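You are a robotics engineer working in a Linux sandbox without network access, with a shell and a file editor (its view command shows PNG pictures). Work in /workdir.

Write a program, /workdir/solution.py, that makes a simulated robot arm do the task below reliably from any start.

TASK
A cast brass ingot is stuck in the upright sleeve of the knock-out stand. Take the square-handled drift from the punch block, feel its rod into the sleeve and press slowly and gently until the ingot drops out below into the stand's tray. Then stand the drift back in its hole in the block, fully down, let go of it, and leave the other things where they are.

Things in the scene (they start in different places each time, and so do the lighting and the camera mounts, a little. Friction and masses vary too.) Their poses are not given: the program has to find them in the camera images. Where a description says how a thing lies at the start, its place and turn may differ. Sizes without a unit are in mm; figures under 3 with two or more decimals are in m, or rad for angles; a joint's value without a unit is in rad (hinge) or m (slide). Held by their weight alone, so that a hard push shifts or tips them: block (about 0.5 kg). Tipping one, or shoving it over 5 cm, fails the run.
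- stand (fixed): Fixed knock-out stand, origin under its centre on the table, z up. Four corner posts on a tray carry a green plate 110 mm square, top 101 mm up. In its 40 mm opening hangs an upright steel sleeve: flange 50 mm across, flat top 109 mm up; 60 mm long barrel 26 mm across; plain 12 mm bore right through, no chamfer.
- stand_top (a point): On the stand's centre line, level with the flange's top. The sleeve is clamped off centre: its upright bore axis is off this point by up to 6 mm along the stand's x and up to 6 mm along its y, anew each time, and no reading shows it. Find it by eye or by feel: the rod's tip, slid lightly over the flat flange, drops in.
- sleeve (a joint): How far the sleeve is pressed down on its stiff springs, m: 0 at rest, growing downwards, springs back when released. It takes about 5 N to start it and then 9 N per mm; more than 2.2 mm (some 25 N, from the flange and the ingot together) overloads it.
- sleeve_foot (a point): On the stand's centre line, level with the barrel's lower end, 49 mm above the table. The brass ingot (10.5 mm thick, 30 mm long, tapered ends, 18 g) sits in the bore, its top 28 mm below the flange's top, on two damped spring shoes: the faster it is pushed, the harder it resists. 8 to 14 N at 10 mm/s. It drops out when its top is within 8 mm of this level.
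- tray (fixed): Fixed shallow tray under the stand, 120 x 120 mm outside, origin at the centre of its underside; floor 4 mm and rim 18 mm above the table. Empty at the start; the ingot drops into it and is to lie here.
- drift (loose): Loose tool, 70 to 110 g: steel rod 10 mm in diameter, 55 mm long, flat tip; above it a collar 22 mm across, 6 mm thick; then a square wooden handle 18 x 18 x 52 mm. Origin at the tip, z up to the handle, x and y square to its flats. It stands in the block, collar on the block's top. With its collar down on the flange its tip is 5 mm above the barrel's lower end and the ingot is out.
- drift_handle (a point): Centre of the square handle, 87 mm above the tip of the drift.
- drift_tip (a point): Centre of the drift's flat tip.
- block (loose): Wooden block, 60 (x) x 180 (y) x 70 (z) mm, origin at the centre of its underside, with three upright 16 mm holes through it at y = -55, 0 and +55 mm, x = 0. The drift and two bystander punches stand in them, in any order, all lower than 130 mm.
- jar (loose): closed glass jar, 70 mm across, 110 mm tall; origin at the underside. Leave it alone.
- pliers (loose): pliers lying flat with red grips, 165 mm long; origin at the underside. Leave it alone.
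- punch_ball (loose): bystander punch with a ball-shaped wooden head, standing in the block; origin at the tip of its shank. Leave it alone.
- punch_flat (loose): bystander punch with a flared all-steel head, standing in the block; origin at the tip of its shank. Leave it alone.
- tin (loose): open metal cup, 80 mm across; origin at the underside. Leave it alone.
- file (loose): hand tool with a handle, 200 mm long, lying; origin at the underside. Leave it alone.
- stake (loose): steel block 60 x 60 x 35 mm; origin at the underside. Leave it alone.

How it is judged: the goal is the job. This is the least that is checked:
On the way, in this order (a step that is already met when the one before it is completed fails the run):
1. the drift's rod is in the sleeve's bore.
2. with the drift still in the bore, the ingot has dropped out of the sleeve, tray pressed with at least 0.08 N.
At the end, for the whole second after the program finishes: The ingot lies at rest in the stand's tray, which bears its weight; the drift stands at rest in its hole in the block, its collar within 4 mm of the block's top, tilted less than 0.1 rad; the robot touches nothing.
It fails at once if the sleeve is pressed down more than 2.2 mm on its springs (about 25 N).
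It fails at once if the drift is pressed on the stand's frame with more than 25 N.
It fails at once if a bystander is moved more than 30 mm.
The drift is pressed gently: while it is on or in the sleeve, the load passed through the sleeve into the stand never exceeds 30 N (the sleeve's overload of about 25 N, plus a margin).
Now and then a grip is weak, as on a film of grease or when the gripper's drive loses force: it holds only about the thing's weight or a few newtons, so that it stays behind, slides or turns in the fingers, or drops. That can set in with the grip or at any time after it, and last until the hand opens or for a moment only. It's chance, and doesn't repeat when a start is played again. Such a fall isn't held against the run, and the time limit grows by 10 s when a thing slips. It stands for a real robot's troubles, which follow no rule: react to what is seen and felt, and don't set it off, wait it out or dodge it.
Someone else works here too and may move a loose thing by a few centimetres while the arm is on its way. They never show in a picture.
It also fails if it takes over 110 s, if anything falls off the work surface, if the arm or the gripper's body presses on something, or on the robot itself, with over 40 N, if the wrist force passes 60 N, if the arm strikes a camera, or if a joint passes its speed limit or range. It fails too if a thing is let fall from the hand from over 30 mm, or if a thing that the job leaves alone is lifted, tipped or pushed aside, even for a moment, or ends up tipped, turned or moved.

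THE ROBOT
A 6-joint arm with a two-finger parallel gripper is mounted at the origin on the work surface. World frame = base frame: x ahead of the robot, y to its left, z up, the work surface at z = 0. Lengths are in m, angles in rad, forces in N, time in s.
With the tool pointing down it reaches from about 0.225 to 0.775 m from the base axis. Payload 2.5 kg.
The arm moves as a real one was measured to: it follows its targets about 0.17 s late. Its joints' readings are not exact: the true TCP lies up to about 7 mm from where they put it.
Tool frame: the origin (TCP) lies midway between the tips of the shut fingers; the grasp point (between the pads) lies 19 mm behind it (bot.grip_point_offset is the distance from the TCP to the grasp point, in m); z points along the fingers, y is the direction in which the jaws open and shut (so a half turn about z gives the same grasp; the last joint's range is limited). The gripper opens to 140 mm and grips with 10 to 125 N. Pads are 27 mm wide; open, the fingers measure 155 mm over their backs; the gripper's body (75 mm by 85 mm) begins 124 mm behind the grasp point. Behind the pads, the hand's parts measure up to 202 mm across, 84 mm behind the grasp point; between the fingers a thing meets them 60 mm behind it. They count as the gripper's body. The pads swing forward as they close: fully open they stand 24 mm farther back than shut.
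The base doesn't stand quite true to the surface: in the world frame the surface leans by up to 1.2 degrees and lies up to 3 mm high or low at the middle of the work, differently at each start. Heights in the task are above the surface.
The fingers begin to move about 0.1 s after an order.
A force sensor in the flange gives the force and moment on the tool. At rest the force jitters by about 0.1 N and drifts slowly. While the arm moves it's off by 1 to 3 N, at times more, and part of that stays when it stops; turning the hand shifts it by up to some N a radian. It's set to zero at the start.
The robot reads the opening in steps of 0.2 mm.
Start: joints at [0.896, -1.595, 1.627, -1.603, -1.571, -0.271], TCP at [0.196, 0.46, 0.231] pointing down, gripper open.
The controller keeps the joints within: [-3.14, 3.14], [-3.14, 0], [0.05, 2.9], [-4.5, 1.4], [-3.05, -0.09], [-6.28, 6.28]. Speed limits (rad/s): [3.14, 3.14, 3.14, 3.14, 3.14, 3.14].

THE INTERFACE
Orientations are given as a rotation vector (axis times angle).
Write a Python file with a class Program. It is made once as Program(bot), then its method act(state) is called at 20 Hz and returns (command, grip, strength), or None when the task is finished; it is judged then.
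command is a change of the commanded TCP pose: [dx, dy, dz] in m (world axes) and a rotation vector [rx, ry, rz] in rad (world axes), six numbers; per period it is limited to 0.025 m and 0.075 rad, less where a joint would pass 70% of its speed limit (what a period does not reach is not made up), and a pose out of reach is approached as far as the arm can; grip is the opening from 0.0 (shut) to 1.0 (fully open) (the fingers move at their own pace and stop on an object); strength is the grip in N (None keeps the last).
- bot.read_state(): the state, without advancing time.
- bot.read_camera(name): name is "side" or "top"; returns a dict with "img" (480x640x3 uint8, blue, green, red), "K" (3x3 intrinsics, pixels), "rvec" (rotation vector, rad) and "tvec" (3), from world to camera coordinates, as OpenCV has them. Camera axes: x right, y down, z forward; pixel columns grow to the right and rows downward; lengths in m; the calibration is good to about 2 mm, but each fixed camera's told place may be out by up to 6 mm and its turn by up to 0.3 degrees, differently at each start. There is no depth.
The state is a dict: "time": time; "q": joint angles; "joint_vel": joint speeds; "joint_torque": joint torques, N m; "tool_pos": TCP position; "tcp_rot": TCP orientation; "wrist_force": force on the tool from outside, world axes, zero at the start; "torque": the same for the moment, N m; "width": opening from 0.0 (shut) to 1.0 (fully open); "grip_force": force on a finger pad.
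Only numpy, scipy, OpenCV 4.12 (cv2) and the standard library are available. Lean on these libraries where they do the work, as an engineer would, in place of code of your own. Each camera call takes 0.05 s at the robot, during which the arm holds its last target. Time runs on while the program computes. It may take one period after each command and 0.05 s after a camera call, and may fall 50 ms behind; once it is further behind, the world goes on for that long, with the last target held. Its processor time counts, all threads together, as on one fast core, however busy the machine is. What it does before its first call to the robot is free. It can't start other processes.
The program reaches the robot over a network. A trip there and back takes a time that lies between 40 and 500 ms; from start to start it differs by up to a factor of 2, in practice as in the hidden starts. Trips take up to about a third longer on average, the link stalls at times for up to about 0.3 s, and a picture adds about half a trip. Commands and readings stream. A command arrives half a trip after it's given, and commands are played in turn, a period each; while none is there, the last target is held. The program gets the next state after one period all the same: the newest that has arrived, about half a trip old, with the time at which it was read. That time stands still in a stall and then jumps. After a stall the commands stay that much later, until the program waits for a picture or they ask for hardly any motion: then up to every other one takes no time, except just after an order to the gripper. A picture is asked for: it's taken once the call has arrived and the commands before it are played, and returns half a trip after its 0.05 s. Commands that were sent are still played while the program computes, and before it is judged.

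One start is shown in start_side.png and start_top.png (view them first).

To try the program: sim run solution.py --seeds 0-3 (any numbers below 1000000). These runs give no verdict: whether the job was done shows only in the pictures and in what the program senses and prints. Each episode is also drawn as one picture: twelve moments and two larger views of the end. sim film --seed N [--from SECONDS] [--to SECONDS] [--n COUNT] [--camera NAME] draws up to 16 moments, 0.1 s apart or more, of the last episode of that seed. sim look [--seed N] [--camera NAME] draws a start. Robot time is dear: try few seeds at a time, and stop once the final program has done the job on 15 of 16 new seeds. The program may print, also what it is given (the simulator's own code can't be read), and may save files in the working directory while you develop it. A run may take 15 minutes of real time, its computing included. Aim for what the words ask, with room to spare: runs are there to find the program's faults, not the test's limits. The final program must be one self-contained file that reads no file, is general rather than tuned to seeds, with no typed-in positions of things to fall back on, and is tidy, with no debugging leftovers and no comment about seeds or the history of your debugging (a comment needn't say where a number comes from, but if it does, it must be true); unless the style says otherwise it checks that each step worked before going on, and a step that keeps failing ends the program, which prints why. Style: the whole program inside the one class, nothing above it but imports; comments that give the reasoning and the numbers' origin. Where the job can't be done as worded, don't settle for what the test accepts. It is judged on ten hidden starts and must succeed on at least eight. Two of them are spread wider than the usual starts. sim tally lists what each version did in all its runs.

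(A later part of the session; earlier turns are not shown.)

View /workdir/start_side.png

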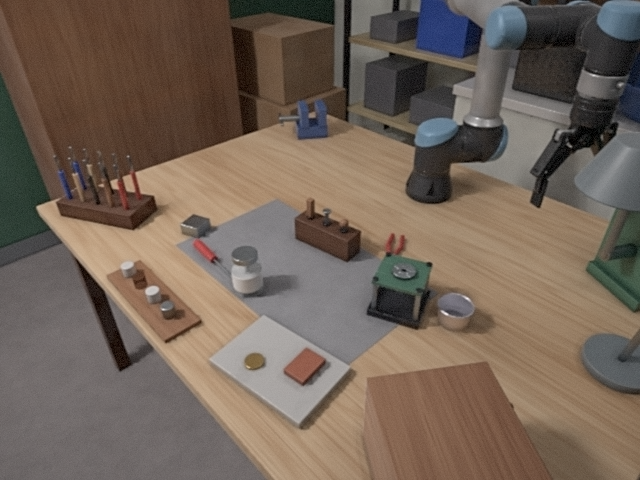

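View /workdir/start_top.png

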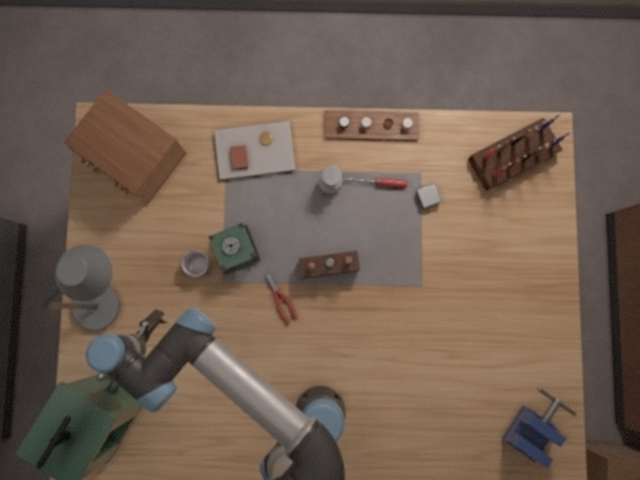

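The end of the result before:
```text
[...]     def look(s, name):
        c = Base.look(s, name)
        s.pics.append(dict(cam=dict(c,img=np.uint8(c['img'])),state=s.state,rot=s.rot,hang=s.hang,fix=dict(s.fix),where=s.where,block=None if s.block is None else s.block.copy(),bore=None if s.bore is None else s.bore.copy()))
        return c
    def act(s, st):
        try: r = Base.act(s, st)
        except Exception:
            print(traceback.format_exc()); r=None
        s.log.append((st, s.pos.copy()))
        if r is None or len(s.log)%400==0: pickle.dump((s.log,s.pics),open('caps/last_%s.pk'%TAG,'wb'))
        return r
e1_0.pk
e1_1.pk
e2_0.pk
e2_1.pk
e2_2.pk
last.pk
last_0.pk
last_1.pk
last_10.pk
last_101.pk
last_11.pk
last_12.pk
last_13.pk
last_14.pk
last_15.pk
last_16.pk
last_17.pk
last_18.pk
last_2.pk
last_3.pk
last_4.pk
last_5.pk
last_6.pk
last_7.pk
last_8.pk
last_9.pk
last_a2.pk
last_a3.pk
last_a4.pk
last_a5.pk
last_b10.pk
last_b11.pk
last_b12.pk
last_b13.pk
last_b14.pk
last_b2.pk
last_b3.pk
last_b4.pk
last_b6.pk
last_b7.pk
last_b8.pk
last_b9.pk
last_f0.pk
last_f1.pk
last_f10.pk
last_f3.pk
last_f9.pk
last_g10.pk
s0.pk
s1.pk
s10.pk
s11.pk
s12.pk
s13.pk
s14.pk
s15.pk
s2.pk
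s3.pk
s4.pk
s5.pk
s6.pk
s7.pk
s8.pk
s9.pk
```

```bash
cd /workdir && cp solution.py keep/v5.py; sed -n 254,290p solution.py; sed -n 778,832p solution.py; sim tally | tail -30
```

```bash
cd /workdir && python t8.py; cat pl.py
```

```text
            yield from self.open_fingers()
            if len(felt) >= 3 and np.ptp([skew for _, skew in felt]) < np.radians(2):
                break   # as wide whichever way it is gripped: it is round
            yield from self.move(grasp, Rotation.from_euler("z", turn) * start, settle=False)
        yield from self.move(self.over(self.pos, seat[2] + 0.095), settle=False)
        return False

    def lift_out(self, seat):
        """Straight up out of the hole, then on to carrying height."""
        yield from self.move(self.over(self.pos, seat[2] + self.reach() + 0.008), speed=0.08, settle=False)
        yield from self.move(self.over(self.pos, self.carry_height() + self.reach()), settle=False)

    def knock_out(self):
        """Bring the tip into the bore and press the ingot out; give way to put_back on a slip."""
        side, hang, lean = yield from self.show_drift(self.bore, self.fix["side"])
        top = self.look("top")
        # Up to some 4 mm are the errors of arm and camera, which differ from those at the block.
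        if np.linalg.norm(hang - self.hang) > 0.008 or abs(lean - self.lean) > np.radians(3):
            self.say("the drift has moved in the fingers")
            self.firm = False
            return
        fix = self.fix["side"] + self.rot.apply(self.hang - hang)
        side = self.corrected(side, self.rot.apply(self.hang - hang))
        self.bore = self.triangulate(side, self.corrected(top, self.fix_by_cap(top)),
                                     self.bore_pixels, self.FLANGE_TOP)
        # The flange's height is known to about 4 mm until it has been touched.
        yield from self.approach(self.bore + 0.008 * self.UP)
        if (yield from self.lower(self.bore[2] - 0.014, 0.0017, self.TOUCH)):
            if not (yield from self.feel_for_bore(side, fix)):
                self.firm = False
                yield from self.lift_out(self.bore)
                return
        self.say("the rod is in the bore")
        yield from self.press()

    def feel_for_bore(self, side, fix):
        """The tip has met the flange. Knowing its height, the side camera alone places the bore."""
        light = img.mean(-1)
        dots = cv2.GaussianBlur(np.minimum(light, np.median(light)), (0, 0), 6)
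        inner = np.linalg.norm(points - flange, axis=-1) < 0.013
        bore = points[inner][dots[inner].argmin()]
        for _ in range(5):
            d = np.linalg.norm(points - bore, axis=-1)
            steel = np.percentile(light[(d > 0.009) & (d < 0.014)], 30)
            darkness = np.clip(steel - light - 0.15 * (steel - light[d < 0.004].min()), 1e-6, None)
            bore = np.average(points[d < 0.009], axis=0, weights=darkness[d < 0.009])
        return bore

    def guess_blocks(self, top, height):
        """Likely poses, best first: a dark reddish 60 x 180 mm patch with light heads, lighter around."""
        cell = 0.003
        img, points = self.plan_view(top, (0.5, 0.0, height), (0.40, 0.70), cell)
        img = cv2.GaussianBlur(img, (0, 0), 0.7)
        light = np.log(img.mean(-1) + 5)
        red = (img[..., 2] - img[..., 1]) / (img.mean(-1) + 10)
        dark = np.float32((light < np.median(light) - 0.15) & (red > 0.06))
        within_reach = np.hypot(points[..., 0], points[..., 1]) < 0.8
        cells = 2.0 * np.argwhere(((cv2.blur(dark, (17, 17)) > 0.4) & within_reach)[::2, ::2])
        if not len(cells):
            return
        brightest = cv2.dilate(light, np.ones((5, 5), np.uint8))
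        face = [(x, y) for x in (-0.021, 0.021) for y in np.linspace(-0.08, 0.08, 7)]
        face += [(0, y) for y in (-0.08, -0.028, 0.028, 0.08)]
        rim = [(x, y) for x in (-0.04, 0.04) for y in np.linspace(-0.075, 0.075, 6)]
        rim += [(x, y) for x in (-0.02, 0, 0.02) for y in (-0.1, 0.1)]
        holes = [(0, k * self.HOLE_PITCH) for k in (-1, 0, 1)]
        yaws, scores = np.radians(np.arange(-90, 90, 5)), []
        for yaw in yaws:
            turn = np.array([[np.cos(yaw), np.sin(yaw)], [-np.sin(yaw), np.cos(yaw)]]) / cell
            wood, tint, around, heads = (
                self.sample(layer, (cells[:, None] + np.array(spots) @ turn)[..., ::-1])
                for layer, spots in ((light, face), (red, face), (light, rim), (brightest, holes)))
            level = np.median(wood, axis=1, keepdims=True)
            scores.append(np.minimum(heads - level, 0.4).mean(1) + 2 * np.minimum(around - level, 0.3).mean(1)
                          - 2 * abs(wood - level).mean(1) + 2 * np.minimum(tint, 0.2).mean(1))
        scores = np.array(scores)
        for _ in range(8):
            j, i = np.unravel_index(scores.argmax(), scores.shape)
            yield np.r_[points[tuple(cells[i].astype(int))], yaws[j]]
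            scores[:, np.linalg.norm(cells - cells[i], axis=1) < 0.04 / cell] = -np.inf

    def find_block(self, side, top, near=None):
        """The block's pose in each camera: the guess whose outline both cameras bear out best."""
        between = self.disagreement if near is None else 0.0
        trials = []
        for guess in self.guess_blocks(top, self.BLOCK_TOP if near is None else near[2]):
            if near is not None and np.linalg.norm(guess[:2] - near[:2]) > 0.15:
                continue
            # The side view's larger outline pulls in from farther, so it is fitted first.
            in_side, from_side = self.fit_block(side, guess + between, 12, (-0.07, 0.0, 0.07))
            in_top, from_top = self.fit_block(top, in_side - between, 4)
            if from_side > 0.5 and from_top > 0.6 and abs(in_side[3] - in_top[3]) < 0.06:
versions 1-28: 47 runs
version 29, dev/d0.py: 1 runs, on seeds 0; peak wrist force 14 N, highest fall 14 mm, largest shift of a thing to be left alone 47 mm
version 30, dev/d10.py: 1 runs, on seeds 10; peak wrist force 2 N, highest fall 6 mm, largest shift of a thing to be left alone 0 mm
version 31, dev/d9.py: 1 runs, on seeds 9; peak wrist force 3 N, highest fall 7 mm, largest shift of a thing to be left alone 1 mm
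version 32, dev/d17.py: 1 runs, on seeds 17; peak wrist force 12 N, highest fall 9 mm, largest shift of a thing to be left alone 47 mm
version 33, dev/d15.py: 1 runs, on seeds 15; peak wrist force 13 N, highest fall 12 mm, largest shift of a thing to be left alone 79 mm
version 34, dev/d16.py: 1 runs, on seeds 16; peak wrist force 16 N, highest fall 15 mm, largest shift of a thing to be left alone 128 mm
version 35, dev/d18.py: 1 runs, on seeds 18; peak wrist force 11 N, highest fall 0 mm, largest shift of a thing to be left alone 0 mm
version 36, dev/d17.py: 1 runs, on seeds 17; peak wrist force 13 N, highest fall 14 mm, largest shift of a thing to be left alone 47 mm
version 37, dev/d16.py: 1 runs, on seeds 16; peak wrist force 14 N, highest fall 13 mm, largest shift of a thing to be left alone 47 mm
version 38, dev/d18.py: 1 runs, on seeds 18; peak wrist force 10 N, highest fall 9 mm, largest shift of a thing to be left alone 47 mm
version 39, solution.py as it stands: 8 runs, on seeds 100-107; peak wrist force 16 N, highest fall 16 mm, largest shift of a thing to be left alone 79 mm
version 40, dev/d101.py: 1 runs, on seeds 101; peak wrist force 16 N, highest fall 0 mm, largest shift of a thing to be left alone 0 mm
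```

```text
0 [514.8 229.3] [3.2 1.6 3.2 1.5 0.3 1.4] [1.6 1.8 1.9] [0.5 0.4 0.4]
1 [451.8 -96.9] [ 2.9  1.   3.5  0.9 -0.5  0.8] [1.1 1.3 1.7] [0.5 0.4 0.5]
2 [561.9 119. ] [3.1 1.6 2.7 1.4 0.8 0.9] [1.7 1.7 1.6] [0.3 0.4 0.6]
3 [ 472.7 -110.3] [ 3.3  2.2  4.4  2.  -0.3  1.8] [0.6 1.  1.5] [0.3 0.4 0.5]
4 [541.8  90. ] [ 2.4  2.5  3.3  2.2 -0.2  0.9] [1.4 1.6 1.5] [0.3 0.5 0.5]
5 [449.9 -98.9] [3.7 1.2 4.7 0.8 0.4 1.2] [0.6 0.8 1.3] [0.4 0.6 0.6]
6 [466.5 230.2] [ 1.7  2.   3.8  1.6 -0.9  0.1] [0.8 1.6 1.8] [0.3 0.6 0.4]
7 [542.3 -74.3] [ 4.5  1.2  4.4  1.  -0.4  1.1] [1.  1.1 1.6] [0.5 0.6 0.4]
8 [493.4 153.1] [ 2.   1.3  3.1  1.  -0.   1.1] [1.4 1.9 1.8] [0.5 0.6 0.6]
9 [483.3 -94.9] [ 6.1  1.2  6.6  0.7 -0.5  1.3] [1.3 1.5 1.7] [0.7 0.6 0.6]
10 [567.9 132.2] [ 2.5  1.8  3.5  1.5 -0.5  0.8] [1.3 1.5 1.4] [0.3 0.5 0.4]
11 [596.3 211.6] [2.6 1.4 2.3 1.4 0.3 1.1] [2.  2.  1.8] [0.4 0.4 0.4]
12 [ 605.7 -153.2] [5.3 0.6 4.  0.5 1.7 1.6] [1.7 1.6 1.8] [0.6 0.8 0.6]
13 [ 448.7 -190.9] [3.2 2.2 4.1 1.8 0.3 1.9] [0.4 0.9 1.8] [0.7 0.9 0.5]
14 [ 497.5 -126. ] [ 1.6  1.6  2.9  1.4 -0.4  1.3] [0.9 1.3 1.6] [0.4 0.5 0.3]
15 [515.6  97.4] [2.4 0.4 2.6 0.3 0.2 1. ] [1.4 1.5 1.7] [0.3 0.3 0.4]
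16 [ 423.9 -115. ] [3.4 1.7 4.3 1.7 0.5 1.8] [0.5 1.1 1.8] [0.4 0.4 0.5]
17 [516.6 162. ] [ 3.4  0.4  3.6  0.1 -1.   0.1] [1.5 1.7 1.6] [0.3 0.5 0.5]
18 [ 631.9 -110.6] [ 5.7  2.4  4.6  2.6 -0.5  1.9] [1.6 1.3 1.8] [0.4 0.5 0.7]
101 [ 418.1 -227.4] [-1.3  1.2  0.8  1.4 -0.4  2.3] [-0.5  0.7  1.9] [0.4 0.7 0.5]
[ 3.3  1.5  3.8  1.3 -0.   1.2] [1.2 0.6 1.  0.6 0.6 0.5]
import pickle,sys,numpy as np,cv2
def plot(log,t0,t1,fn):
    T=np.array([l[0]['time'] for l in log]);m=(T>=t0)&(T<=t1);T=T[m]
    g=lambda k:np.array([l[0][k] for l in log])[m]
    P=g('tool_pos');C=np.array([l[1] for l in log])[m];F=g('wrist_force');M=g('torque')
    rows=[('F',F-F[0]),('xy',np.c_[P[:,:2]-P[0,:2],C[:,:2]-P[0,:2]]*1e3),('z',np.c_[P[:,2],C[:,2]]*1e3),('w,gf',np.c_[g('width')*140,g('grip_force')])]
    im=np.full((1000,1600,3),255,np.uint8);col=[(0,0,255),(0,160,0),(255,0,0),(200,0,200)]
    for r,(n,Y) in enumerate(rows):
        lo,hi=Y.min(),Y.max()+1e-6;y=lambda v:r*250+235-(v-lo)/(hi-lo)*220;x=lambda t:70+(t-T[0])/(T[-1]-T[0])*1500
        for v in np.linspace(lo,hi,6):cv2.line(im,(70,int(y(v))),(1570,int(y(v))),(220,)*3);cv2.putText(im,'%.1f'%v,(0,int(y(v))+4),0,.45,(0,0,0))
        for t in np.arange(np.ceil(T[0]),T[-1],max(1,int((T[-1]-T[0])/25))):cv2.line(im,(int(x(t)),r*250+15),(int(x(t)),r*250+235),(220,)*3);cv2.putText(im,'%d'%t,(int(x(t)),r*250+248),0,.4,(0,0,0))
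        for k in range(Y.shape[1]):cv2.polylines(im,[np.int32(np.c_[x(T),y(Y[:,k])])],False,col[k],1,16)
        cv2.putText(im,n,(80,r*250+30),0,.6,(0,0,0))
    cv2.imwrite(fn,im)
if __name__=='__main__':plot(pickle.load(open(sys.argv[1],'rb'))[0],float(sys.argv[2]),float(sys.argv[3]),'pics/plot.png')
```

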